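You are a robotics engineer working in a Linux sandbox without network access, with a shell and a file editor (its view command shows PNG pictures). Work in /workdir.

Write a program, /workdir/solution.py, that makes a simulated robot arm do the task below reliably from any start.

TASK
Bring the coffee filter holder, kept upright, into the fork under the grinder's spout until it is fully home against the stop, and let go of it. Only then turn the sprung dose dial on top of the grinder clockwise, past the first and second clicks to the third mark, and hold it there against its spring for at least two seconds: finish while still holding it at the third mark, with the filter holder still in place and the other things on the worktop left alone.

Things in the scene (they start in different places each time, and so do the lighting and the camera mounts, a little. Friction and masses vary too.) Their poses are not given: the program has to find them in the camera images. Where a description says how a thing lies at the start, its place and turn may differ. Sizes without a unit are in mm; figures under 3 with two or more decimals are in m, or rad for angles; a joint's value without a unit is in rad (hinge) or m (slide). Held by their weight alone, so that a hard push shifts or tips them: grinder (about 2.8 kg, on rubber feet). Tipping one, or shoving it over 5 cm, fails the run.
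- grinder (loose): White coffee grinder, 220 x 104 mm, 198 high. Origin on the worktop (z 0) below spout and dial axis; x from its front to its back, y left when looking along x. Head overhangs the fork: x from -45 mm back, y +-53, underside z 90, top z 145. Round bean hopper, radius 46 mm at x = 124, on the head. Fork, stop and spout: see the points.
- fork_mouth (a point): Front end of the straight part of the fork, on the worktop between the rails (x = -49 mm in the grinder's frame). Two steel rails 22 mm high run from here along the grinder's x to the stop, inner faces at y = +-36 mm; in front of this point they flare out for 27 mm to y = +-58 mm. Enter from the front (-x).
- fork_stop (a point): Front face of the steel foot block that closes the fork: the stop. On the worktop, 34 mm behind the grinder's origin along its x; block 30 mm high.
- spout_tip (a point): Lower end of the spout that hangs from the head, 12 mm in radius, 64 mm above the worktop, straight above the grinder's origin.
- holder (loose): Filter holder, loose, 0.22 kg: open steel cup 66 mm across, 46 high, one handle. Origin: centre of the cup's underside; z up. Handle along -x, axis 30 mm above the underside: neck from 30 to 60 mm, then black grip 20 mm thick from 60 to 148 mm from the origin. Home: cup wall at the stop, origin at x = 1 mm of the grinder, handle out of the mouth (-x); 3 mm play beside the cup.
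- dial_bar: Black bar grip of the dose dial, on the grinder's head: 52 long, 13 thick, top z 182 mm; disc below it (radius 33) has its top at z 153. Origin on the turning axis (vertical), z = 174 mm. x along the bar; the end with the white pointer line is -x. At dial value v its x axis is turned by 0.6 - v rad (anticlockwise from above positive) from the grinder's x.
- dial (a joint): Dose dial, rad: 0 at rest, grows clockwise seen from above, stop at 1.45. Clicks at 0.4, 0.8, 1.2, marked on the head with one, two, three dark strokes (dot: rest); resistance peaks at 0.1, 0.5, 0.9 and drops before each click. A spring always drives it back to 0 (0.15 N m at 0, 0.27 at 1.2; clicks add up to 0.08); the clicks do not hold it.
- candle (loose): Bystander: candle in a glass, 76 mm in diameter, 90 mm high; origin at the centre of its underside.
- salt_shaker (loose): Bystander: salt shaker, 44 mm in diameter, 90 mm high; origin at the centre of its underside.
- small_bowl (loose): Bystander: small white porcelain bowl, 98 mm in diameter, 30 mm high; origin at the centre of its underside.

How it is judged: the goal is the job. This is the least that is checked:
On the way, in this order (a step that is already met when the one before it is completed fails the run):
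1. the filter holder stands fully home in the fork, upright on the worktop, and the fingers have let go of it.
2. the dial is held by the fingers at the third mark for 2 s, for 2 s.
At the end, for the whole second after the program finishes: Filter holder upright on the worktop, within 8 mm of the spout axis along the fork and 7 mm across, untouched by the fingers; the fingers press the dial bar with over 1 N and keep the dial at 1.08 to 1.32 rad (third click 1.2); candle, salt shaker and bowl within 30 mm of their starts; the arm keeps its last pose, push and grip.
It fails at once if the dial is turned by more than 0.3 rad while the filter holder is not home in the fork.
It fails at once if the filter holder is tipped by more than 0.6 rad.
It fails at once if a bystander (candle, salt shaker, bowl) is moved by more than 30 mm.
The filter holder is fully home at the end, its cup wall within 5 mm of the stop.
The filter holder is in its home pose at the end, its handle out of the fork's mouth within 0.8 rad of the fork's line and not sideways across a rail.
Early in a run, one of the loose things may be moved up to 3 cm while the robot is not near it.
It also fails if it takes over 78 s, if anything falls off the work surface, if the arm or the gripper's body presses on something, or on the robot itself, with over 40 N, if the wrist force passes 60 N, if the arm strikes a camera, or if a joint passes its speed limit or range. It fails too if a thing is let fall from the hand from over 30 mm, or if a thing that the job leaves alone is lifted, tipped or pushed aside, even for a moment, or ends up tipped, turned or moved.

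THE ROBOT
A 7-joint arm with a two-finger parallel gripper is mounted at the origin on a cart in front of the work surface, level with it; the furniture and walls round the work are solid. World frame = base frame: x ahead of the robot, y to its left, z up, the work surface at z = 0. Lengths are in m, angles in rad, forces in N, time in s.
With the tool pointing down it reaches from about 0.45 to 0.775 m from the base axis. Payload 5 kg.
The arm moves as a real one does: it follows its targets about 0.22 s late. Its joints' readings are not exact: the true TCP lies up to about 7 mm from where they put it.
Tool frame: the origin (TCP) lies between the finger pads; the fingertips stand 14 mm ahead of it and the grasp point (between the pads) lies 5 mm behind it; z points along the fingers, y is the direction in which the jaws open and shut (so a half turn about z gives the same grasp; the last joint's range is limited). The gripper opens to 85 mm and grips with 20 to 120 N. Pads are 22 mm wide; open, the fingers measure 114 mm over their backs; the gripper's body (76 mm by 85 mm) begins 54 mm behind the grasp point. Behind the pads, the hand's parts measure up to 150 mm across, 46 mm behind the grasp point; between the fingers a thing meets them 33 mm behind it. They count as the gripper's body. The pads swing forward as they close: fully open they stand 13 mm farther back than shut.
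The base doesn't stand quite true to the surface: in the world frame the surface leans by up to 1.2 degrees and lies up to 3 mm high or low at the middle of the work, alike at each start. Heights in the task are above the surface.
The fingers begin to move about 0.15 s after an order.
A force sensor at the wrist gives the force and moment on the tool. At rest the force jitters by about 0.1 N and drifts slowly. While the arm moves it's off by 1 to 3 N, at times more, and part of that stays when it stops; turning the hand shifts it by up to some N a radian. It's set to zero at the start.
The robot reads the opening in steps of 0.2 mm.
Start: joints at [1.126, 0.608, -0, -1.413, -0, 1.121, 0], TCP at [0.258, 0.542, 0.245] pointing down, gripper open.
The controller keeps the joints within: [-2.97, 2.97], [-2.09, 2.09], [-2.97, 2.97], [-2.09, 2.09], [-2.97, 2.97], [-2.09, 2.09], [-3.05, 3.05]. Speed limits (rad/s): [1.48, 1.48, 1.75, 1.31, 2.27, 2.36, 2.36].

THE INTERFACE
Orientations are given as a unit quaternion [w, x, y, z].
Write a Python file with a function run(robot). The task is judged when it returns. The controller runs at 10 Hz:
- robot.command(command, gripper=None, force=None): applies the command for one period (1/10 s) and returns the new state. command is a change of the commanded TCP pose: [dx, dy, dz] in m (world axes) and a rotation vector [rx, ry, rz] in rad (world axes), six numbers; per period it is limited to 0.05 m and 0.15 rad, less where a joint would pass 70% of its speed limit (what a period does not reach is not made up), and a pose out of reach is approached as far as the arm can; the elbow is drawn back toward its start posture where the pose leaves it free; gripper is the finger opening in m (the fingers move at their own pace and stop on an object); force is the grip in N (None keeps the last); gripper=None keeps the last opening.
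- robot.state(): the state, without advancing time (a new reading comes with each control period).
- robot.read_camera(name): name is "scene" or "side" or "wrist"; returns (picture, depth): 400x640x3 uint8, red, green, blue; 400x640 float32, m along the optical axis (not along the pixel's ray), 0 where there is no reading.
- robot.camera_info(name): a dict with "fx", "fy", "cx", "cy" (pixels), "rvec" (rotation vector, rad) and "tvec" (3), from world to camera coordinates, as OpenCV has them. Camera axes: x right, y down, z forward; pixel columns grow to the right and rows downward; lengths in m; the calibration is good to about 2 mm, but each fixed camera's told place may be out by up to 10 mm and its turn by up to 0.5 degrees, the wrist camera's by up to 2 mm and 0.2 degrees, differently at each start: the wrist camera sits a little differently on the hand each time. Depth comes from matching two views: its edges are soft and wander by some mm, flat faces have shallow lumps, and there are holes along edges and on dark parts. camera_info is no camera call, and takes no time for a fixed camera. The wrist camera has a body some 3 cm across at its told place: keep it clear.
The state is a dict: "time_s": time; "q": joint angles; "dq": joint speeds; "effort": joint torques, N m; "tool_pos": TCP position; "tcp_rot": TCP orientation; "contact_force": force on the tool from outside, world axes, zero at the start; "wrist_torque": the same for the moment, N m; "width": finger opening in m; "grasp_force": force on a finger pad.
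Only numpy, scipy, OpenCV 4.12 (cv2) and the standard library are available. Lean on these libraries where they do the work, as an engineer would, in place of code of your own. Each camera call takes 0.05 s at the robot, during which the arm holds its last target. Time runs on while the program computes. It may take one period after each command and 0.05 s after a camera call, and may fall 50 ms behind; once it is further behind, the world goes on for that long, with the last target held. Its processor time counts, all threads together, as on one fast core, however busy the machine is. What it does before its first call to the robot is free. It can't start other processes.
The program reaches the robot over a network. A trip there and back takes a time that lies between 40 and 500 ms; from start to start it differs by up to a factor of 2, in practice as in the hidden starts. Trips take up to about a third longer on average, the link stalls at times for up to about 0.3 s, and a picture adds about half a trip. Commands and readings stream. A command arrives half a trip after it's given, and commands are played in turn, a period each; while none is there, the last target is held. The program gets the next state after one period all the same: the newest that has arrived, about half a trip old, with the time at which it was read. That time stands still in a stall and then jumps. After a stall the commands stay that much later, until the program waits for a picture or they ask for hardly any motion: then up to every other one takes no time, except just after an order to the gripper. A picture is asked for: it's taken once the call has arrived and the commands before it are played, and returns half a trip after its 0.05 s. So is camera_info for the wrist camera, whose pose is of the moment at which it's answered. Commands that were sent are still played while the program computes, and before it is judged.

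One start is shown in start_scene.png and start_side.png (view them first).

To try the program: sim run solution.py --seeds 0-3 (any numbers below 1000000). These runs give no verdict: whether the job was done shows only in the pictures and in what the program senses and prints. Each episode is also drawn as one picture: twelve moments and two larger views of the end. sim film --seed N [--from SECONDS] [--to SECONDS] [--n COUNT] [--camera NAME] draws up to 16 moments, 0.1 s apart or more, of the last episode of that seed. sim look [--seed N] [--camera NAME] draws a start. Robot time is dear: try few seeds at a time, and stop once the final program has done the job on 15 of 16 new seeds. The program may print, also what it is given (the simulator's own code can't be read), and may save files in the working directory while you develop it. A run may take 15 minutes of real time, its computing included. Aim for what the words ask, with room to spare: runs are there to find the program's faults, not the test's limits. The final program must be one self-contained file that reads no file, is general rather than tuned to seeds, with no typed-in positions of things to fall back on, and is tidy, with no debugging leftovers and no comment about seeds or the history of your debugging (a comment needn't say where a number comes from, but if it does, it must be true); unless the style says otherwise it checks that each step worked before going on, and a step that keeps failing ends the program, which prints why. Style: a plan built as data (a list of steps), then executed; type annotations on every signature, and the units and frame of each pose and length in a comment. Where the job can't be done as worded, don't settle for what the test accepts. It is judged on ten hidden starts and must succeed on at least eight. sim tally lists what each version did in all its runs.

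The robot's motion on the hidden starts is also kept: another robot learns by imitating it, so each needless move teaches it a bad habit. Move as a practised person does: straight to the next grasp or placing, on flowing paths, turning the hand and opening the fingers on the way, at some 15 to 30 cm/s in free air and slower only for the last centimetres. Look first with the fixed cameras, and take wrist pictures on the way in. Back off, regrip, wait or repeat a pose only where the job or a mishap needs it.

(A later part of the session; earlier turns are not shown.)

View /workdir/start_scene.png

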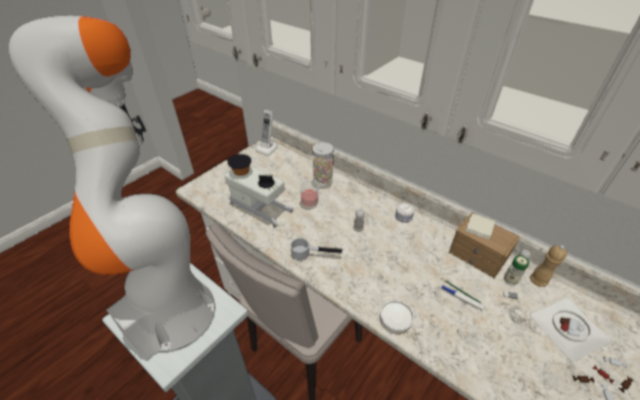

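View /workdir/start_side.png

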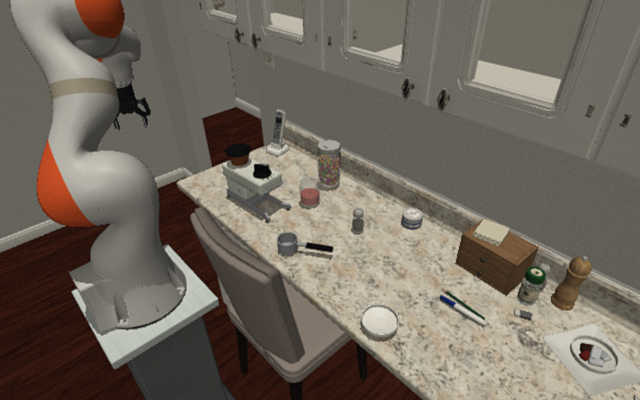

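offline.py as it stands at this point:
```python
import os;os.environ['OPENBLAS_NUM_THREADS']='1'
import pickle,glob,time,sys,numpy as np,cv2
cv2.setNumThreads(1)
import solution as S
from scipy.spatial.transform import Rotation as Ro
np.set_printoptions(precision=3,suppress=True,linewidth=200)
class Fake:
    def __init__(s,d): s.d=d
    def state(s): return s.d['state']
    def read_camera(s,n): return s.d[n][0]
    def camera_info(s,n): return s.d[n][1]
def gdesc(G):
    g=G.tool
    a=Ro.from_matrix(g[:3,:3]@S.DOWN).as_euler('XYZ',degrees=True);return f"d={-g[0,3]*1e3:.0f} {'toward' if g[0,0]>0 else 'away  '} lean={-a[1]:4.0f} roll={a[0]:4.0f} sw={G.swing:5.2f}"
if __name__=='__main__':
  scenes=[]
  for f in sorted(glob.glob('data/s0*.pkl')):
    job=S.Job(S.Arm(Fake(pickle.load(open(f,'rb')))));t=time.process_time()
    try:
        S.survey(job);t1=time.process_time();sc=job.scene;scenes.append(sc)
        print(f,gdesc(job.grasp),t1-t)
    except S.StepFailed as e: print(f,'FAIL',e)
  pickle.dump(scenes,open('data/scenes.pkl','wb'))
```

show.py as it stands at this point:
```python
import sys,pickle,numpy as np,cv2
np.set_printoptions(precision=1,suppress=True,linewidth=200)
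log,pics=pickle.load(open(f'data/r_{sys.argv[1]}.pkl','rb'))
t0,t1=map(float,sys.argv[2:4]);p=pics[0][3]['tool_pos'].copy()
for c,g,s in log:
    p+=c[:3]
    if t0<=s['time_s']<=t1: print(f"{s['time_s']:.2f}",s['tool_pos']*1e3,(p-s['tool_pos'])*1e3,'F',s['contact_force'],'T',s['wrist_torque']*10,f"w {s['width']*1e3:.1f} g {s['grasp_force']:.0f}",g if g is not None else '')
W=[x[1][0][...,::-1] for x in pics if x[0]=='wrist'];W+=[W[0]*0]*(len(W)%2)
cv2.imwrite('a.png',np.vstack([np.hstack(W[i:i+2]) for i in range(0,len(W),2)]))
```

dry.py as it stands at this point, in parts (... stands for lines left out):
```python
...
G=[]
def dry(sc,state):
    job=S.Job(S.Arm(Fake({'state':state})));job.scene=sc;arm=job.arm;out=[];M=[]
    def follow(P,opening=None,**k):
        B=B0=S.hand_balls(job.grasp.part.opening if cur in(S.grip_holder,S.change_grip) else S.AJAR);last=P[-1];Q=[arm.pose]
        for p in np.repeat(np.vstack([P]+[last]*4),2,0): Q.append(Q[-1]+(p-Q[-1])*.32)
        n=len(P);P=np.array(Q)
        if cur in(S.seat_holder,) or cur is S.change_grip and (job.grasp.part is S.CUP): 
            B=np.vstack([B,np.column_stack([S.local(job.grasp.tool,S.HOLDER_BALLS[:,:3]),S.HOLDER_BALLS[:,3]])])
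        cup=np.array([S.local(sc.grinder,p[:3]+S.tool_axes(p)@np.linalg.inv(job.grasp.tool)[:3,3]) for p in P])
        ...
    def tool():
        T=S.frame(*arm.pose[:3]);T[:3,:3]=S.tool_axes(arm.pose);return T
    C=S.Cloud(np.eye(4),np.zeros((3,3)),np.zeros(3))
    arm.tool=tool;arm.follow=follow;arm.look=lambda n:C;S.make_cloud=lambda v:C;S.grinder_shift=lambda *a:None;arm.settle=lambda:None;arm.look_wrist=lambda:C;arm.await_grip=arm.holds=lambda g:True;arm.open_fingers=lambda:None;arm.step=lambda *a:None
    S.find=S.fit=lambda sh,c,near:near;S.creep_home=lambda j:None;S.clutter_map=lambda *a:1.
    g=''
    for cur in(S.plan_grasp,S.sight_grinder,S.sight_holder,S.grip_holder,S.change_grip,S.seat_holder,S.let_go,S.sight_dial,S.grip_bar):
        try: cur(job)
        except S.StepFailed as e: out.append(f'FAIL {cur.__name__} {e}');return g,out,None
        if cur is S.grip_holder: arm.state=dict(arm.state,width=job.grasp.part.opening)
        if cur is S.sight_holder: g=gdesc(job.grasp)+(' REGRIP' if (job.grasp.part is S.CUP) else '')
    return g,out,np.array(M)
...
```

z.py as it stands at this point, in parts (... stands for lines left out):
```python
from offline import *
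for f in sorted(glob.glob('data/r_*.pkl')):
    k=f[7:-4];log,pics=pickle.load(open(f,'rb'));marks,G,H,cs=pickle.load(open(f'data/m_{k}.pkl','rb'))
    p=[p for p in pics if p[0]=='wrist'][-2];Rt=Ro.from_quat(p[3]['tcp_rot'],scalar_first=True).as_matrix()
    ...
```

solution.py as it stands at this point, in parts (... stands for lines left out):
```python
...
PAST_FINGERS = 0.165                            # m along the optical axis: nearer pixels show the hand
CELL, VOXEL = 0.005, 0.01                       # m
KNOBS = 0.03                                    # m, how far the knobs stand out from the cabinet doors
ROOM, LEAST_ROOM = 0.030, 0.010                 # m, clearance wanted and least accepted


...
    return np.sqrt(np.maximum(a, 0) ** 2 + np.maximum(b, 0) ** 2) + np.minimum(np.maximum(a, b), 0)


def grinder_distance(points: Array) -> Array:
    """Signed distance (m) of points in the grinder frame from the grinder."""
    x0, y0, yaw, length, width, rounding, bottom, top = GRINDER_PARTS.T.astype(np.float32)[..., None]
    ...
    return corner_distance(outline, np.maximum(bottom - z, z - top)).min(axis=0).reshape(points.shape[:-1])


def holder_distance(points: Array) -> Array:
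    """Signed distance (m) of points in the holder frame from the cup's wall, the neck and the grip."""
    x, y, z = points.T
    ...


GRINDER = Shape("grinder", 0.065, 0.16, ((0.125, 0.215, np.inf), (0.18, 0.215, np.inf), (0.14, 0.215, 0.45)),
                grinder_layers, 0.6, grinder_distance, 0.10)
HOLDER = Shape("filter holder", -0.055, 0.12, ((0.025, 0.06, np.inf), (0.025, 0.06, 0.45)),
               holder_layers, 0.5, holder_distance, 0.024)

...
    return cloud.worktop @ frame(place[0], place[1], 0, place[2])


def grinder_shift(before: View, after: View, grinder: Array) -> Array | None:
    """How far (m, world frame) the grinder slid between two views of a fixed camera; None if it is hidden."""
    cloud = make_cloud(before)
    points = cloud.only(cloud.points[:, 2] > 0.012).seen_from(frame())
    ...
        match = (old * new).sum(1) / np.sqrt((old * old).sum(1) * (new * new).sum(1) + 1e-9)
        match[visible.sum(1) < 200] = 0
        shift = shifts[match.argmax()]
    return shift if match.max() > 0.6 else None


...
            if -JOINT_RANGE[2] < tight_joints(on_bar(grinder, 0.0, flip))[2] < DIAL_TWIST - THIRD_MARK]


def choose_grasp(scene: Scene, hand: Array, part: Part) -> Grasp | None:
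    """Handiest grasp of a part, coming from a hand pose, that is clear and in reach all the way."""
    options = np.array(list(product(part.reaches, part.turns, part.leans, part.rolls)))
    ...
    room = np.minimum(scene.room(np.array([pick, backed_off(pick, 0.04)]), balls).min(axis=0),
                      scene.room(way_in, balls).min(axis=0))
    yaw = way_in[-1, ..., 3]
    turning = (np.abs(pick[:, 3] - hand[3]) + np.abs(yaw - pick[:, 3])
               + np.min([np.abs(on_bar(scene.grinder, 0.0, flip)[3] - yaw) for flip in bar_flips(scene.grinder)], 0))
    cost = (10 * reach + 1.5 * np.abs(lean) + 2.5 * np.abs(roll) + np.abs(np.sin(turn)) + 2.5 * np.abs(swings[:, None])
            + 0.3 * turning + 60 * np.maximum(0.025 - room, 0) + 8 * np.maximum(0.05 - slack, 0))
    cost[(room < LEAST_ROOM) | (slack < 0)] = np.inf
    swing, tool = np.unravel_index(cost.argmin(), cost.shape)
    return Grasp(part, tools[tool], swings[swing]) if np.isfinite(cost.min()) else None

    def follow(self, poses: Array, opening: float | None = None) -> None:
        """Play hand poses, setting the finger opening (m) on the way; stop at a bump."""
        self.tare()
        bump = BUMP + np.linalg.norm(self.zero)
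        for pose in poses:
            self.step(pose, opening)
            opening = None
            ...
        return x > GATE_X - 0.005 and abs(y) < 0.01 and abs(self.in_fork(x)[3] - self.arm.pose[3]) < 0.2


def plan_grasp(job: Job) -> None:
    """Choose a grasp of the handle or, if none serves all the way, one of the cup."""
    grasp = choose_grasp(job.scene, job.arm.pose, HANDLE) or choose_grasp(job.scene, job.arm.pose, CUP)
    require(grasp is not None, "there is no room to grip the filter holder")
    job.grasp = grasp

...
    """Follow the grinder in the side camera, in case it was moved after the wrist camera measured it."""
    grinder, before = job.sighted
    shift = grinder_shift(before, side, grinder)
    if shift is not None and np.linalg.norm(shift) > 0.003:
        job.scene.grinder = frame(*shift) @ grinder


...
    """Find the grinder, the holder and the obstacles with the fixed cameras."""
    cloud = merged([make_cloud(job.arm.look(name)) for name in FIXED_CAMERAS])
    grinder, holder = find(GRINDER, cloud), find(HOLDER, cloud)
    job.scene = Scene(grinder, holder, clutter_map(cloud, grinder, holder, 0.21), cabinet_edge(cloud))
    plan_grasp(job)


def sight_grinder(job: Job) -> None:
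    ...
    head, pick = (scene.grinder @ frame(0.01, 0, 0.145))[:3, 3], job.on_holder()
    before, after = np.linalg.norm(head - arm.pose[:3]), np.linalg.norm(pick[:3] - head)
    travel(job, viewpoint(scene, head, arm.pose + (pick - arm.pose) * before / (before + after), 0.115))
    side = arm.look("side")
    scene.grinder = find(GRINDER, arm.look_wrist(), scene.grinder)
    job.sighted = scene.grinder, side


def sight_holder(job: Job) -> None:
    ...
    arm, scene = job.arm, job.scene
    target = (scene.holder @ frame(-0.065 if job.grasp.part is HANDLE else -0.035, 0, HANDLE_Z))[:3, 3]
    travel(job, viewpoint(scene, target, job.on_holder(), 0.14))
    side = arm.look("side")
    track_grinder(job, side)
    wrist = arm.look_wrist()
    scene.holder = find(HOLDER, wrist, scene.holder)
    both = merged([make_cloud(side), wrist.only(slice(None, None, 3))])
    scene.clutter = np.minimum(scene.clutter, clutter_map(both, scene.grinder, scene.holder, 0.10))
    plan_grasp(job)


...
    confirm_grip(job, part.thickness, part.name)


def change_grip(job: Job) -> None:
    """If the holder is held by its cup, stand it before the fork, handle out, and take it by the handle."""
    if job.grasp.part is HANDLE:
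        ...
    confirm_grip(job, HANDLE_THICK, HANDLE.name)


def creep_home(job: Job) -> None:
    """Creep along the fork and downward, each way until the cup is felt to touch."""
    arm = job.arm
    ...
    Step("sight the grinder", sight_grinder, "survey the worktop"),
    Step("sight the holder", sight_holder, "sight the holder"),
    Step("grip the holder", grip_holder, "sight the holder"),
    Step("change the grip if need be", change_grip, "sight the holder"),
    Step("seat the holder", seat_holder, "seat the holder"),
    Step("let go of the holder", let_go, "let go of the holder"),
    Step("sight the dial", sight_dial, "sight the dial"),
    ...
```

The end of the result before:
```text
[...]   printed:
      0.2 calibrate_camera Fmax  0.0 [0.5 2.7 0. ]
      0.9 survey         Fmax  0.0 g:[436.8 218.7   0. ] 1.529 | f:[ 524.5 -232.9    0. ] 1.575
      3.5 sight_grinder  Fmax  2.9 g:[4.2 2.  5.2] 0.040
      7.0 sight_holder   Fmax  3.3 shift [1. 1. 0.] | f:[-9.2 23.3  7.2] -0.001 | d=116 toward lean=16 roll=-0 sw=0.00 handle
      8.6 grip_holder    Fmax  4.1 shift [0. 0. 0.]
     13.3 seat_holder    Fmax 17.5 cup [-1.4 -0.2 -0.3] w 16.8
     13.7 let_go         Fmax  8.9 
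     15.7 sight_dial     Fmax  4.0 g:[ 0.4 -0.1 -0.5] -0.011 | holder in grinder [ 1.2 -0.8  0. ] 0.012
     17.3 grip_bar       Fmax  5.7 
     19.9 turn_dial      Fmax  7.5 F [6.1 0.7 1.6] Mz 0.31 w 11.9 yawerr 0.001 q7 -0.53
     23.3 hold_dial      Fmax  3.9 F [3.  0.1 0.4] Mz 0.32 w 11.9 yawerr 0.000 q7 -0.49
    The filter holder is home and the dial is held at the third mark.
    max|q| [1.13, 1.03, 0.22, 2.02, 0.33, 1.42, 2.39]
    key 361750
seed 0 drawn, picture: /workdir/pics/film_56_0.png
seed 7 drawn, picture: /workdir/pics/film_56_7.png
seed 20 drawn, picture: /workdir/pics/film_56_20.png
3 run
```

```bash
cd /workdir; cat > z.py <<'E'
from offline import *
log,pics=pickle.load(open('data/r_367373.pkl','rb'));P=[p for p in pics if p[0]=='side'];V=[S.View(*p[1],p[2]) for p in P]
g=S.find(S.GRINDER,S.make_cloud(V[0]))
for p,v in zip(P,V): print(round(p[3]['time_s'],2),S.grinder_shift(V[0],v,g))
print([(p[0],round(p[3]['time_s'],2)) for p in pics])
E
python3 z.py; python3 show.py 367373 12.3 14.8; sim film --seed 7 --from 2.6 --to 4.1 --n 16 --camera wrist
```

View /workdir/pics/part_3_7.png

```text
0.57 [0. 0. 0.]
2.96 [0.001 0.001 0.   ]
5.56 [0.023 0.008 0.   ]
9.87 [0.023 0.008 0.   ]
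26.02 None
[('wrist', 0.12), ('scene', 0.39), ('side', 0.57), ('side', 2.96), ('wrist', 3.44), ('side', 5.56), ('wrist', 5.97), ('side', 9.87), ('wrist', 17.77), ('wrist', 25.77), ('side', 26.02)]
12.34 [442.  -34.3  46.2] [ 8.2 55.2 -4.3] F [-9.4 -4.3 -1.7] T [-8.6 15.3  6.8] w 16.8 g 99 
12.42 [443.3 -25.1  45.1] [ 8.1 54.4 -3.5] F [-8.5 -5.  -2.1] T [-8.9 15.2  7. ] w 16.8 g 99 
12.53 [445.  -12.3  43.7] [ 7.5 49.  -2.5] F [-10.   -4.6  -1.8] T [-7.6 16.7  7.2] w 16.8 g 99 
12.64 [446.4  -1.7  42.9] [ 6.9 44.5 -2. ] F [-8.6 -3.5 -2.2] T [-7.5 15.4  6.2] w 16.8 g 99 
12.73 [447.6   6.8  42.4] [ 6.3 40.6 -1.9] F [-9.2 -2.4 -1.8] T [-3.6 15.3  6.7] w 16.8 g 99 
12.84 [448.8  16.4  41.9] [ 5.5 34.  -1.6] F [-10.4  -1.6  -1.3] T [-3.5 17.8  8.2] w 16.8 g 100 
12.94 [449.9  24.8  41.5] [ 4.7 27.  -1.4] F [-12.1  -2.2  -1.3] T [-3.6 19.9  9.2] w 16.8 g 100 
13.03 [450.8  31.8  41.1] [ 3.8 20.4 -1. ] F [-11.   -2.4  -1.5] T [-3.7 19.3  8.9] w 16.8 g 100 
13.14 [451.8  38.9  40.8] [ 2.9 13.7 -1.1] F [-11.8  -2.5  -1.4] T [-3.7 19.5  8.9] w 16.8 g 100 
13.23 [452.5  43.7  40.5] [ 2.3  9.3 -1.2] F [-11.6  -2.1  -1.9] T [-3.8 20.   9.2] w 16.8 g 100 
13.33 [452.9  47.5  40.2] [ 1.9  5.9 -1.3] F [-10.9  -3.4  -1.8] T [-3.8 20.3  9.1] w 16.8 g 100 
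13.44 [453.4  49.6  40. ] [ 1.5  4.1 -1.5] F [ -9.  -10.4  -1.3] T [-19.2  15.5   8.2] w 16.8 g 100 
13.53 [453.8  50.7  39.9] [ 0.5 -1.  -1.8] F [ -8.4 -11.5  -1.2] T [-21.2  13.8   7. ] w 16.8 g 99 
13.63 [453.9  51.5  39.6] [ 0.4 -1.8 -1.9] F [ -8.  -11.9  -0.8] T [-22.2  12.5   6.3] w 16.8 g 99 
13.73 [454.1  52.   39.3] [ 0.2 -2.3 -2. ] F [ -7.8 -12.5  -1. ] T [-23.   11.8   5.7] w 16.8 g 99 
13.83 [454.2  52.5  38.9] [ 0.1 -2.7 -2. ] F [ -7.2 -12.3  -0.4] T [-22.9  10.8   5.3] w 16.8 g 99 
13.94 [454.1  52.2  38.5] [ 0.2 -2.5 -2. ] F [-6.8 -2.3 -1.3] T [-2.4  9.7  4.6] w 16.8 g 99 
14.04 [454.   51.3  38.2] [ 0.3 -1.6 -2. ] F [-6.3 -1.6 -2. ] T [-0.7  8.7  4. ] w 16.8 g 99 
14.13 [453.9  50.5  37.8] [ 0.4 -0.8 -2.1] F [-6.1 -1.3 -1.8] T [-0.3  8.4  3.9] w 16.8 g 99 
14.23 [453.8  50.1  37.4] [ 0.4 -0.4 -2.1] F [-6.6 -1.3 -1.3] T [0.1 8.9 4.2] w 16.8 g 99 
14.34 [453.8  49.9  37. ] [ 0.5 -0.2 -2.1] F [-6.4 -1.4 -1. ] T [0.6 8.6 4.2] w 16.8 g 99 
14.43 [453.8  49.9  36.6] [ 0.5 -0.2 -2.1] F [-6.7 -1.7 -0.5] T [0.2 8.9 4.4] w 16.8 g 99 
14.54 [453.8  49.8  36.2] [ 0.5 -0.1 -2.1] F [-6.8 -2.2  0.2] T [-0.8  9.2  4.3] w 16.8 g 99 
14.63 [453.8  49.7  35.8] [ 0.5 -0.  -2.1] F [-7.1 -2.7  0.5] T [-1.3  9.6  4.3] w 16.8 g 99 
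14.74 [453.8  49.7  35.4] [ 0.5 -0.   0.2] F [-7.3 -3.1  1.4] T [-1.3  9.6  4.3] w 16.8 g 99 
picture: /workdir/pics/part_3_7.png
```

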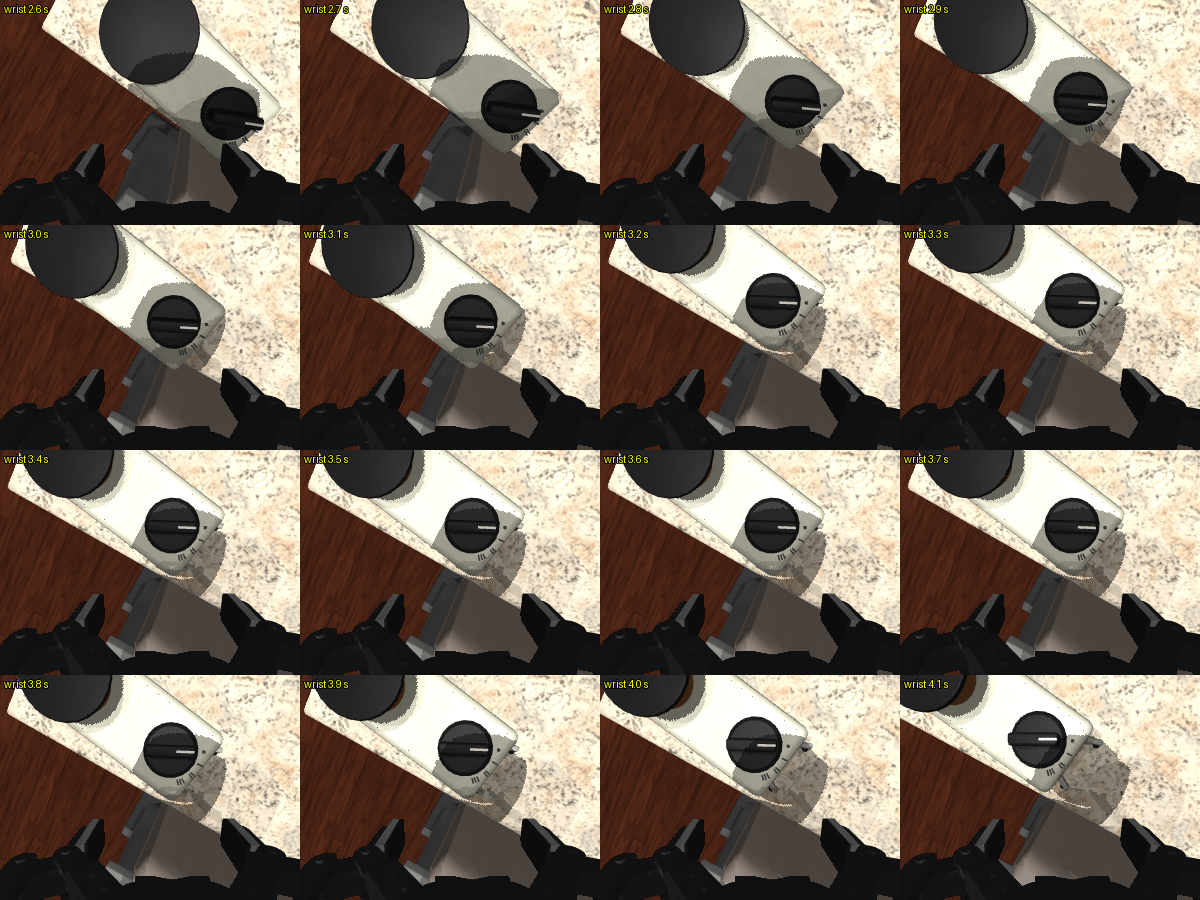

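```bash
cd /workdir; python3 - <<'E'
s=open('solution.py').read()
def rep(a,b):
    global s
    assert s.count(a)>=1,a
    s=s.replace(a,b)
def between(a,b,new):
    global s
    i=s.index(a);j=s.index(b,i) if b else len(s);s=s[:i]+new+s[j:]
rep("""        self.tare()
        bump = BUMP + np.linalg.norm(self.zero)
""","""        bump = BUMP + np.linalg.norm([*self.readings, self.robot.state()["contact_force"]], axis=1).max()
""")
rep("""    side = arm.look("side")
    scene.grinder = find(GRINDER, arm.look_wrist(), scene.grinder)
    job.sighted = scene.grinder, side
""","""    earlier, wrist, side = arm.look("side"), arm.look_wrist(), arm.look("side")
    scene.grinder = find(GRINDER, wrist, scene.grinder)
    if grinder_shift(earlier, side, scene.grinder).any():       # moved just now: the views must agree
        scene.grinder = find(GRINDER, arm.look_wrist(), scene.grinder)
    job.sighted = scene.grinder, side
""")
rep('''-> Array | None:
    """How far (m, world frame) the grinder slid between two views of a fixed camera; None if it is hidden."""''','''-> Array:
    """How far (m, world frame) the grinder slid between two views of a fixed camera; zero unless plainly seen."""''')
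rep("return shift if match.max() > 0.6 else None","return shift if match.max() > 0.6 and np.linalg.norm(shift) > 0.003 else np.zeros(3)")
rep("    if shift is not None and np.linalg.norm(shift) > 0.003:\n","    if shift.any():\n")
between("def change_grip","def creep_home",'''def stand_at_gate(job: Job) -> None:
    """If the holder is held by its cup, stand it before the fork, handle out, and let go."""
    arm, scene = job.arm, job.scene
    if job.grasp.part is CUP:
        require(arm.holds(CUP_THICK), "the filter holder is not in the hand")
        arm.follow(timed(arm.pose, legs_to_gate(job, -scene.grinder[:3, 2]) + [(job.in_fork(GATE_X, 0.002), NEAR / 2)]))
        arm.settle()
        scene.holder = scene.grinder @ frame(GATE_X, yaw=job.grasp.swing)
        let_go(job)


def change_grip(job: Job) -> None:
    """If the holder was held by its cup, take it by the handle."""
    if job.grasp.part is CUP:
        plan_grasp(job, TURN_ON_THE_SPOT)
        require(job.grasp.part is HANDLE, "there is no room to grip the handle")
        grip_holder(job)


''')
rep('''    Step("change the grip if need be", change_grip, "sight the holder"),
''','''    Step("stand the holder before the fork", stand_at_gate, "stand the holder before the fork"),
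    Step("change the grip", change_grip, "sight the holder"),
''')
rep("def choose_grasp(scene: Scene, hand: Array, part: Part)","def choose_grasp(scene: Scene, hand: Array, part: Part, turn_cost: float)")
between("    turning = (np.abs","    cost[(room",'''    to_bar = np.min([np.abs(on_bar(scene.grinder, 0.0, flip)[3] - yaw) for flip in bar_flips(scene.grinder)], axis=0)
    cost = (10 * reach + 1.5 * np.abs(lean) + 2.5 * np.abs(roll) + np.abs(np.sin(turn)) + 2.5 * np.abs(swings[:, None])
            + turn_cost * np.abs(pick[:, 3] - hand[3]) + TURN_ON_THE_WAY * (np.abs(yaw - pick[:, 3]) + to_bar)
            + 60 * np.maximum(0.025 - room, 0) + 8 * np.maximum(0.05 - slack, 0))
''')
between("def plan_grasp","    require(grasp is not",'''def plan_grasp(job: Job, turn_cost: float) -> None:
    """Choose a grasp of the handle or, if none serves all the way, one of the cup."""
    scene, hand = job.scene, job.arm.pose
    grasp = choose_grasp(scene, hand, HANDLE, turn_cost) or choose_grasp(scene, hand, CUP, turn_cost)
''')
rep("cabinet_edge(cloud))\n    plan_grasp(job)","cabinet_edge(cloud))\n    plan_grasp(job, TURN_ON_THE_WAY)")
rep("    plan_grasp(job)\n","    plan_grasp(job, TURN_ON_THE_SPOT)\n")
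rep("ROOM, LEAST_ROOM =","TURN_ON_THE_WAY, TURN_ON_THE_SPOT = 0.3, 1.0    # cost per rad of turning the hand, when choosing a grasp\nROOM, LEAST_ROOM =")
open('solution.py','w').write(s)
s=open('dry.py').read()
s=s.replace("S.grinder_shift=lambda *a:None","S.grinder_shift=lambda *a:np.zeros(3)").replace("cur is S.change_grip and","cur is S.stand_at_gate and").replace("(S.grip_holder,S.change_grip)","(S.grip_holder,S.stand_at_gate)").replace("in(S.plan_grasp,","in(lambda j:S.plan_grasp(j,.3),").replace("S.grip_holder,S.change_grip,S.seat","S.grip_holder,S.stand_at_gate,S.change_grip,S.seat").replace("    def __","    def __").replace("if cur is S.grip_holder: arm","if cur in(S.grip_holder,S.change_grip): arm").replace("def follow(P,opening=None,**k):\n","def follow(P,opening=None,**k):\n        if not len(P): return\n")
open('dry.py','w').write(s)
E
cat > z.py <<'E'
from offline import *
import inspect
src=inspect.getsource(S.grinder_shift).replace("grinder_distance","holder_distance").replace("< 0.02]","< 0.012]").replace("< 200","< 60").replace("def grinder_shift","def hs");exec(src,S.__dict__)
for f in sorted(glob.glob('data/r_*.pkl')):
    log,pics=pickle.load(open(f,'rb'));P=[p for p in pics if p[0]=='side'][:4];V=[S.View(*p[1],p[2]) for p in P]
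    c=S.make_cloud(V[0]);h=S.find(S.HOLDER,c);g=S.find(S.GRINDER,c)
    print(f[7:13],[(round(p[3]['time_s'],1),'h%.0f'%np.linalg.norm(S.hs(V[0],v,h)*1e3),'g%.0f'%np.linalg.norm(S.grinder_shift(V[0],v,g)*1e3)) for p,v in zip(P[1:],V[1:])])
E
python3 z.py; sim run dev.py --seeds 0,7
```

```text
333437 [(2.8, 'h0', 'g0'), (5.4, 'h20', 'g0'), (7.5, 'h20', 'g0')]
338602 [(3.2, 'h0', 'g0'), (5.2, 'h21', 'g0'), (7.2, 'h22', 'g0')]
340576 [(2.8, 'h0', 'g29'), (5.8, 'h0', 'g29'), (7.7, 'h0', 'g29')]
345328 [(3.7, 'h0', 'g0'), (5.6, 'h16', 'g0'), (8.2, 'h0', 'g0')]
345901 [(3.1, 'h29', 'g0'), (5.7, 'h29', 'g0'), (7.8, 'h29', 'g0')]
347530 [(3.5, 'h28', 'g0'), (5.8, 'h28', 'g0'), (7.7, 'h27', 'g0')]
355282 [(3.1, 'h0', 'g0'), (5.8, 'h0', 'g22'), (7.8, 'h0', 'g22')]
361750 [(3.0, 'h0', 'g0'), (6.4, 'h21', 'g0'), (8.4, 'h21', 'g0')]
363892 [(3.1, 'h16', 'g0'), (6.2, 'h16', 'g0'), (8.2, 'h17', 'g0')]
367373 [(3.0, 'h0', 'g0'), (5.6, 'h0', 'g24'), (9.9, 'h0', 'g24')]
368602 [(3.0, 'h19', 'g0'), (5.2, 'h19', 'g0'), (7.3, 'h19', 'g0')]
seed 0: ran (30.29 s, 0.94 s of it while the program computed)
  peaks (forces smoothed over 0.04 s; joint_speed as a share of its limit): {'wrist_N': 15.19, 'joint_speed': 0.52}
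  printed:
      0.3 calibrate_camera Fmax  0.0 [2. 2. 0.]
      1.1 survey         Fmax  0.0 g:[465.8  15.3   0. ] 1.328 | f:[ 462.7 -159.5    0. ] -1.605
      4.7 sight_grinder  Fmax  2.6 g:[-6.5 -6.5  4.6] 0.014 | shift [0. 0. 0.]
      6.6 sight_holder   Fmax  4.0 shift [0. 0. 0.] | f:[-8.  12.9  5.5] 0.007 | d=0 away lean=-0 roll=-0 sw=0.00 cup
      8.7 grip_holder    Fmax 15.5 shift [0. 0. 0.]
     12.6 stand_at_gate  Fmax 15.7 
     14.5 change_grip    Fmax 10.3 shift [0. 0. 0.] | d=116 away lean=-0 roll=-0 sw=0.00 handle
     17.8 seat_holder    Fmax 19.3 cup [ 1.5 -0.2  0. ] w 17.0
     18.1 let_go         Fmax 20.9 
     20.4 sight_dial     Fmax 10.5 g:[ 1.8 -1.1  0.3] 0.014 | holder in grinder [ 0.8  1.5 -0. ] 0.003
     22.0 grip_bar       Fmax 24.0 
     24.6 turn_dial      Fmax 16.1 F [-3.5 -0.8  3.1] Mz 0.29 w 11.9 yawerr 0.002 q7 2.29
     28.0 hold_dial      Fmax  9.2 F [-1.9 -1.7 -0.7] Mz 0.29 w 11.9 yawerr 0.000 q7 2.36
    The filter holder is home and the dial is held at the third mark.
    max|q| [1.13, 0.79, 0.58, 1.96, 0.71, 1.12, 2.36]
    key 345328
seed 7: ran (25.4 s, 0.72 s of it while the program computed)
  peaks (forces smoothed over 0.04 s; joint_speed as a share of its limit): {'wrist_N': 12.14, 'joint_speed': 0.42}
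  printed:
      0.2 calibrate_camera Fmax  0.0 [0.6 3.4 0. ]
      0.8 survey         Fmax  0.0 g:[417.2 160.5   0. ] 1.393 | f:[ 515.  -228.2    0. ] -0.074
      4.1 sight_grinder  Fmax  4.1 g:[  6.9 -30.3   5.8] 0.037 | shift [23.  8.  0.] | g:[0.3 0.5 0. ] 0.001
      6.7 sight_holder   Fmax  3.9 shift [0. 0. 0.] | f:[ 3.7 -7.6  7.1] 0.031 | d=116 toward lean=16 roll=12 sw=0.00 handle
      8.3 grip_holder    Fmax  3.8 shift [0. 0. 0.]
     13.0 seat_holder    Fmax 13.0 cup [-1.9  0.  -0.7] w 16.8
     13.6 let_go         Fmax  2.9 
     15.8 sight_dial     Fmax  3.3 g:[-0.7 -0.8 -0.8] 0.013 | holder in grinder [-0.   1.3  0. ] 0.005
     17.6 grip_bar       Fmax  5.6 
     20.2 turn_dial      Fmax  8.6 F [ 5.1 -1.2  1.2] Mz 0.30 w 11.9 yawerr 0.001 q7 -0.54
     23.6 hold_dial      Fmax  4.2 F [ 3.  -0.8  0.3] Mz 0.28 w 11.9 yawerr 0.000 q7 -0.51
    The filter holder is home and the dial is held at the third mark.
    max|q| [1.13, 0.79, 0.42, 2.04, 0.86, 1.12, 1.85]
    key 367373
seed 0 drawn, picture: /workdir/pics/film_58_0.png
seed 7 drawn, picture: /workdir/pics/film_58_7.png
2 run
```

View /workdir/pics/film_58_0.png

```bash
cd /workdir; python3 show.py 345328 7.4 9.2; python3 show.py 345328 11.6 18.3; python3 show.py 345328 21.3 22.8
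```

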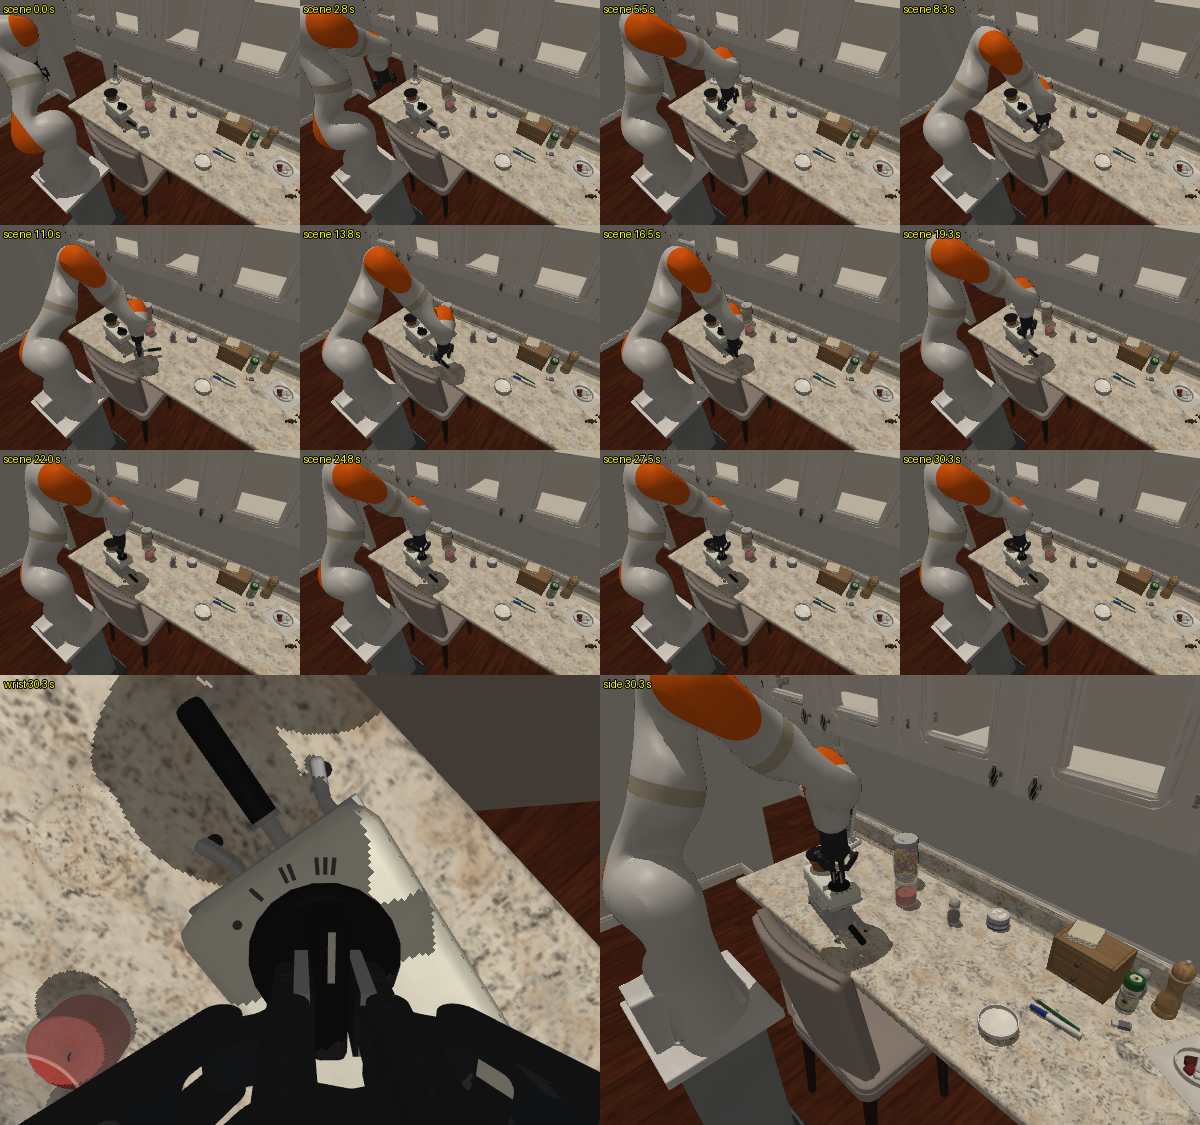

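```text
7.42 [ 475.4 -151.3   87.2] [  0.6  -0.3 -42.5] F [-2.9  0.9 -0.3] T [0.1 0.4 0. ] w 84.9 g 0 
7.53 [ 475.9 -151.5   71.1] [  0.1  -0.2 -32.1] F [-1.5  0.9 -0.9] T [-0.   0.4  0.1] w 84.9 g 0 
7.64 [ 476.  -151.6   58.6] [ -0.1  -0.1 -22.3] F [-2.2 -0.2 -1. ] T [-0.   0.4  0.1] w 84.9 g 0 
7.74 [ 476.  -151.7   49.7] [ -0.1  -0.  -14.2] F [-2.2  0.7 -0.6] T [0.1 0.6 0.2] w 84.9 g 0 
7.83 [ 476.  -151.7   43.8] [-0.  -0.  -8.2] F [-1.8  0.5 -0.4] T [0.1 0.7 0. ] w 84.9 g 0 
7.94 [ 475.9 -151.7   39.3] [ 0.  -0.  -3.8] F [-2.1  0.4 -0.2] T [ 0.   0.5 -0. ] w 84.9 g 0 
8.03 [ 475.9 -151.7   37.4] [ 0.1  0.  -1.8] F [-2.  -0.1 -0.4] T [-0.   0.6  0. ] w 84.9 g 0 
8.14 [ 475.9 -151.7   36.3] [ 0.   0.  -0.7] F [-2.   0.2  0. ] T [ 0.1  0.6 -0. ] w 84.9 g 0 
8.23 [ 475.9 -151.7   35.9] [ 0.   0.  -0.3] F [-1.9  0.2  0.3] T [0.  0.6 0. ] w 84.9 g 0 0.0
8.65 [ 476.  -151.7   35.8] [-0.1  0.  -0.2] F [-4.6  0.9 14.7] T [1.6 7.2 0.1] w 66.3 g 24 
8.75 [ 476.  -151.8   35.8] [-0.1  0.1  3.5] F [-4.9  0.2 14.9] T [0.2 7.8 0. ] w 66.3 g 24 
8.85 [ 476.  -151.7   35.8] [-0.3 -0.3  9.2] F [-4.2  0.9 10.6] T [1.2 5.9 0.3] w 66.3 g 25 
8.94 [ 475.9 -151.7   36.7] [-0.6 -0.7 15.1] F [-2.6 -0.4 -2.3] T [-0.3  0.7  0.1] w 66.1 g 28 
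9.05 [ 475.8 -151.8   39.8] [-1.3 -1.2 17.4] F [-2.8 -0.7 -2.1] T [-0.4  0.6  0.1] w 66.1 g 28 
9.15 [ 475.6 -152.1   44.5] [-2.  -1.4 16.2] F [-1.1  0.3 -1.6] T [-0.2  0.4  0.2] w 66.1 g 28 
11.64 [ 446.9 -112.4   58.5] [ -2.3   7.8 -16.1] F [ 0.3 -9.3  0.5] T [-2.5 -0.  -0.8] w 66.1 g 28 
11.75 [ 445.9 -108.9   53.9] [ -1.4   4.5 -14.7] F [ 0.1 -9.8 -1.4] T [-2.4  0.1 -0.7] w 66.1 g 28 
11.84 [ 445.3 -106.9   49.6] [ -0.8   2.4 -11.9] F [-0.9 -9.3 -1.7] T [-2.6  0.1 -0.7] w 66.1 g 28 
11.93 [ 444.9 -105.7   45.5] [-0.4  1.2 -8.2] F [ 0.8 -9.2 -1.8] T [-2.4  0.  -0.6] w 66.1 g 28 
12.04 [ 444.6 -105.    41.6] [-0.1  0.5 -4.3] F [-1.  -8.9 -2.5] T [-2.7  0.2 -0.7] w 66.1 g 28 
12.14 [ 444.5 -104.7   39.4] [ 0.1  0.3 -2.1] F [-0.4 -8.7 -2.2] T [-2.7  0.2 -0.8] w 66.1 g 28 
12.23 [ 444.4 -104.6   38.3] [ 0.1  0.1 -1. ] F [-0.8 -8.4 -1.8] T [-2.6  0.2 -0.7] w 66.1 g 28 
12.34 [ 444.4 -104.5   37.7] [ 0.1  0.  -0.4] F [-1.  -8.2 -1.7] T [-2.6  0.3 -0.6] w 66.1 g 28 0.085
12.44 [ 444.4 -104.5   37.4] [ 0.1  0.  -0.1] F [-1.2 -8.2 -1.6] T [-2.6  0.1 -0.7] w 66.1 g 28 
12.54 [ 444.5 -104.5   37.3] [ 0.1  0.  -0. ] F [-1.1 -8.5 -0.3] T [-3.2  0.2 -0.8] w 67.5 g 0 
12.63 [ 444.5 -104.5   37.3] [ 0.  0. -0.] F [-0.9 -8.2  0.2] T [-2.6  0.2 -0.7] w 79.8 g 0 
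12.75 [ 444.5 -104.5   37.3] [ 0.  -0.   7.5] F [-1.  -8.4  0.2] T [-2.9  0.2 -0.8] w 84.9 g 0 
12.83 [ 444.5 -104.5   37.4] [-0.4 -1.8 19.8] F [-0.9 -8.3 -0.1] T [-2.9  0.3 -0.6] w 84.9 g 0 
12.94 [ 444.5 -104.5   39.2] [-2.  -9.1 33.8] F [-0.8 -8.8 -0.8] T [-2.9  0.1 -0.6] w 84.9 g 0 
13.03 [ 444.4 -104.8   44.3] [ -5.5 -24.1  42.1] F [-0.5 -8.7 -0.5] T [-2.9  0.2 -0.7] w 84.9 g 0 
13.14 [ 444.1 -107.2   54.8] [-10.3 -44.1  38.8] F [-0.3 -8.8 -0.4] T [-2.6  0.1 -0.8] w 84.9 g 0 
13.25 [ 442.6 -114.7   68.1] [-14.7 -61.3  25.2] F [-0.5 -6.9 -0.1] T [-2.3  0.2 -0.7] w 84.9 g 0 
13.34 [ 440.2 -126.6   78.5] [-17.1 -70.4   7.6] F [ 0.2 -7.7  1. ] T [-2.3  0.2 -0.7] w 84.9 g 0 
13.45 [ 435.8 -146.6   86.6] [-15.9 -63.8 -11.6] F [-0.9 -6.7  3.1] T [-2.7  0.  -0.6] w 84.9 g 0 0.044
13.54 [ 431.5 -165.7   88.4] [-12.9 -50.5 -24.9] F [-1.  -7.3  0.6] T [-3.   0.3 -0.6] w 84.9 g 0 
13.64 [ 426.9 -185.    84.9] [ -8.6 -32.3 -31.3] F [-2.  -9.6 -0.1] T [-3.6  0.4 -0.8] w 83.6 g 0 
13.75 [ 422.9 -200.7   76.6] [ -4.6 -16.7 -31.1] F [-1.1 -9.2  0.6] T [-3.5  0.2 -0.7] w 69.4 g 0 
13.84 [ 420.7 -208.9   68.1] [ -2.5  -8.5 -28.4] F [ -1.9 -10.1   0.5] T [-3.6  0.3 -0.8] w 56.1 g 0 
13.95 [ 419.2 -213.9   58. ] [ -1.   -3.5 -21.2] F [-2.5 -9.3  0.3] T [-3.2  0.5 -0.7] w 44.1 g 0 
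14.05 [ 418.6 -216.    50. ] [ -0.4  -1.4 -13.9] F [-1.2 -8.1 -0.4] T [-2.9  0.2 -0.8] w 43.9 g 0 
14.15 [ 418.4 -216.9   43.8] [-0.2 -0.6 -7.7] F [-1.  -7.7 -0.6] T [-2.9  0.4 -0.7] w 43.9 g 0 0.0
14.54 [ 418.2 -217.5   36.4] [ 0.   0.  -0.3] F [-0.8 -9.3  1.3] T [-3.   0.1 -0.7] w 17.0 g 98 
14.64 [ 418.2 -217.5   36.2] [0.7 3.  1.6] F [-1.2 -9.6  1.5] T [-3.4  0.8 -0.5] w 17.0 g 98 
14.75 [ 418.2 -217.4   36.2] [2.1 9.  3.6] F [-1.2 -9.8  1.5] T [-3.6  0.6 -0.7] w 17.0 g 98 
14.84 [ 418.4 -216.5   36.7] [ 4.2 18.   4.7] F [-1.3 -9.6  0.2] T [-4.1  0.5 -0.7] w 17.0 g 98 
14.94 [ 419.1 -213.5   37.8] [ 6.3 26.8  4.4] F [-1.4 -9.9 -1.3] T [-4.5  0.6 -0.7] w 17.0 g 98 
15.04 [ 420.4 -207.8   39.3] [ 7.6 32.6  3.1] F [-1.8 -9.6 -1.8] T [-5.5  0.8 -0.7] w 17.0 g 98 
15.12 [ 422.1 -201.    40.4] [ 8.2 35.7  1.9] F [-1.7 -8.7 -1.7] T [-5.   0.8 -0.7] w 17.0 g 98 
15.24 [ 424.9 -189.3   41.5] [ 7.5 32.9  0.5] F [-0.2 -8.  -2.3] T [-4.8  0.5 -0.7] w 17.0 g 98 
15.32 [ 427.  -180.6   41.9] [ 7.5 32.8 -0.2] F [-1.8 -8.3 -2.5] T [-4.5  0.6 -0.8] w 17.0 g 98 
15.45 [ 429.9 -168.3   42. ] [ 6.6 28.9 -0.8] F [-0.3 -7.8 -1.1] T [-4.6  0.6 -0.7] w 17.0 g 98 
15.55 [ 432.  -159.    41.9] [ 6.3 28.  -1. ] F [-1.  -9.7 -2.3] T [-4.8  0.7 -0.9] w 17.0 g 98 
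15.65 [ 434.  -150.1   41.6] [ 6.1 26.5 -1.1] F [ 0.3 -9.7 -2.2] T [-4.6  0.5 -0.7] w 17.0 g 98 
15.75 [ 436.  -141.6   41.3] [ 5.5 24.  -1.1] F [ 0.3 -8.8 -1.8] T [-4.7  0.6 -0.7] w 17.0 g 98 
15.85 [ 437.8 -133.8   40.9] [ 4.7 20.7 -1.2] F [-0.8 -8.4 -1.9] T [-4.7  0.7 -1. ] w 17.0 g 98 
15.94 [ 439.3 -127.1   40.6] [ 3.9 17.  -1.1] F [-0.5 -7.9 -2.1] T [-4.4  0.4 -0.8] w 17.0 g 98 
16.05 [ 440.9 -120.5   40.2] [ 2.7 11.8 -0.8] F [-0.6 -9.1 -1.7] T [-4.7  0.7 -0.6] w 17.0 g 98 
16.15 [ 442.  -115.6   39.9] [ 1.7  7.3 -0.5] F [-0.4 -8.3 -2.4] T [-4.6  0.7 -0.7] w 17.0 g 98 
16.24 [ 442.7 -112.5   39.6] [ 1.1  4.6 -0.7] F [-0.4 -8.6 -1.7] T [-4.5  0.6 -0.8] w 17.0 g 98 
16.32 [ 443.1 -110.7   39.5] [ 0.8  3.1 -0.9] F [-0.8 -8.5 -1.5] T [-4.6  0.6 -0.7] w 17.0 g 98 
16.40 [ 443.3 -109.6   39.4] [ 0.6  2.4 -1.2] F [-1.6 -8.9 -1.6] T [-4.6  0.7 -0.7] w 17.0 g 98 
16.55 [ 443.6 -108.4   38.9] [ 0.4  1.6 -1.2] F [-0.8 -8.4 -1.8] T [-4.8  0.6 -0.9] w 17.0 g 98 
16.65 [ 443.7 -107.8   38.6] [ 0.4  1.4 -1.3] F [-0.8 -8.5 -1.8] T [-4.6  0.7 -0.6] w 17.0 g 98 
16.73 [ 443.8 -107.4   38.2] [ 0.4  1.4 -1.3] F [-0.9 -8.2 -1.7] T [-4.5  0.6 -0.7] w 17.0 g 98 
16.85 [ 443.9 -107.    37.8] [ 0.4  1.3 -1.3] F [-0.7 -8.7 -1.4] T [-4.3  0.6 -0.8] w 17.0 g 98 
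16.94 [ 444.  -106.6   37.5] [ 0.4  1.4 -1.3] F [-0.7 -9.1 -1.4] T [-4.2  0.5 -0.7] w 17.0 g 98 
17.05 [ 444.1 -106.2   37.1] [ 0.3  1.3 -1.3] F [-0.6 -9.1 -0.7] T [-3.9  0.4 -0.8] w 17.0 g 98 
17.13 [ 444.2 -105.9   36.7] [ 0.4  1.4 -1.4] F [-0.8 -8.8 -0.3] T [-3.8  0.4 -0.7] w 17.0 g 98 
17.24 [ 444.3 -105.4   36.3] [ 0.3  1.4 -1.4] F [-0.8 -9.1 -0.4] T [-3.5  0.3 -0.6] w 17.0 g 98 
17.35 [ 444.4 -105.    35.9] [ 0.3  1.3 -1.3] F [-0.9 -9.4  0.8] T [-3.7  0.5 -0.7] w 17.0 g 98 
17.45 [ 444.5 -104.7   35.5] [0.3 1.4 0.2] F [-1.1 -9.8  1.4] T [-3.6  0.5 -0.6] w 17.0 g 98 
17.55 [ 444.6 -104.3   35.1] [0.3 1.4 0.5] F [-1.1 -9.7  1.5] T [-3.2  0.5 -0.7] w 17.0 g 98 
17.65 [ 444.7 -104.1   35.1] [0.3 1.6 0.5] F [ -2.5 -14.7   1.9] T [-13.3   3.3  -0.1] w 17.0 g 98 
17.75 [ 444.7 -104.    35.4] [-0.1  0.   0.3] F [ -3.6 -18.9   1.5] T [-22.3   5.3   0. ] w 17.0 g 98 
17.84 [ 444.8 -103.9   35.5] [-0.1 -0.   0.1] F [ -3.8 -20.5   1.4] T [-26.2   5.8   0.7] w 17.0 g 98 0.044
17.93 [ 444.8 -103.8   35.6] [-0.1 -0.1  0.1] F [ -3.1 -18.3   0.9] T [-21.7   4.5  -0.2] w 17.0 g 98 
18.04 [ 444.8 -103.9   35.6] [-0.1  0.   0. ] F [ -1.6 -13.2   0.2] T [-11.7   1.6  -0.7] w 18.5 g 43 
18.14 [ 444.7 -103.7   35.6] [-0.  -0.2  0. ] F [-1.  -8.8 -0.1] T [-3.   0.2 -0.8] w 32.7 g 0 
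18.24 [ 444.7 -103.9   35.6] [0. 0. 7.] F [-1.  -8.9 -0.4] T [-3.2  0.4 -0.8] w 43.9 g 0 
21.34 [468.4   8.2 199.4] [  3.1   1.4 -19.8] F [ 2.1 -7.9  0.5] T [-2.6 -0.5 -0.8] w 43.9 g 0 
21.43 [470.    8.9 192.5] [  1.5   0.7 -13.6] F [ 1.8 -7.  -0.2] T [-2.4 -0.6 -0.5] w 43.9 g 0 
21.53 [470.9   9.3 186.6] [ 0.7  0.3 -7.7] F [ 0.9 -7.2 -0.3] T [-2.6 -0.5 -0.8] w 43.9 g 0 
21.63 [471.3   9.4 182.7] [ 0.3  0.2 -3.8] F [ 2.  -7.5 -0.7] T [-2.5 -0.5 -0.7] w 43.9 g 0 0.0
21.73 [471.4   9.5 180.6] [ 0.1  0.1 -1.7] F [ 1.9 -7.4 -0.3] T [-2.6 -0.6 -0.7] w 43.9 g 0 
21.84 [471.5   9.6 179.6] [ 0.1  0.  -0.7] F [ 2.3 -7.3  0.1] T [-2.5 -0.7 -0.7] w 41.5 g 0 
21.94 [471.5   9.6 179.2] [ 0.   0.  -0.3] F [ 2.  -7.3  0.3] T [-2.6 -0.8 -0.6] w 27.0 g 0 
22.04 [471.4   9.5 179. ] [ 0.2  0.1 -0.1] F [ -8.4 -15.8  16. ] T [-17.7  11.6   0.8] w 12.3 g 35 
22.14 [471.3   9.4 179. ] [0.2 0.1 0. ] F [ -4.  -10.   11.8] T [-8.3 12.3  0.5] w 11.9 g 52 
22.15 [471.3   9.4 179. ] [0.1 0.1 0.1] F [ -4.3 -10.   11.8] T [-8.3 12.2  0.6] w 11.9 g 52 
22.15 [471.3   9.4 179. ] [0.1 0.  0.2] F [ -4.3 -10.   11.8] T [-8.3 12.2  0.6] w 11.9 g 52 
22.44 [471.2   9.5 179.1] [ 0.1 -0.   0.3] F [-3.5 -8.7  9. ] T [-5.8 10.5  0.8] w 11.9 g 52 
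22.54 [471.2   9.4 179.1] [ 0.  -0.   0.4] F [-2.9 -8.5  7.4] T [-5.1  9.5  0.9] w 11.9 g 52 
22.62 [471.2   9.4 179.1] [-0.  -0.   0.4] F [-3.1 -8.8  5.4] T [-3.7  7.6  1. ] w 11.9 g 51 
22.73 [471.2   9.5 179.2] [-0.  -0.1  0.4] F [-1.5 -7.8  2.5] T [-0.9  3.8  3.5] w 11.9 g 51
```

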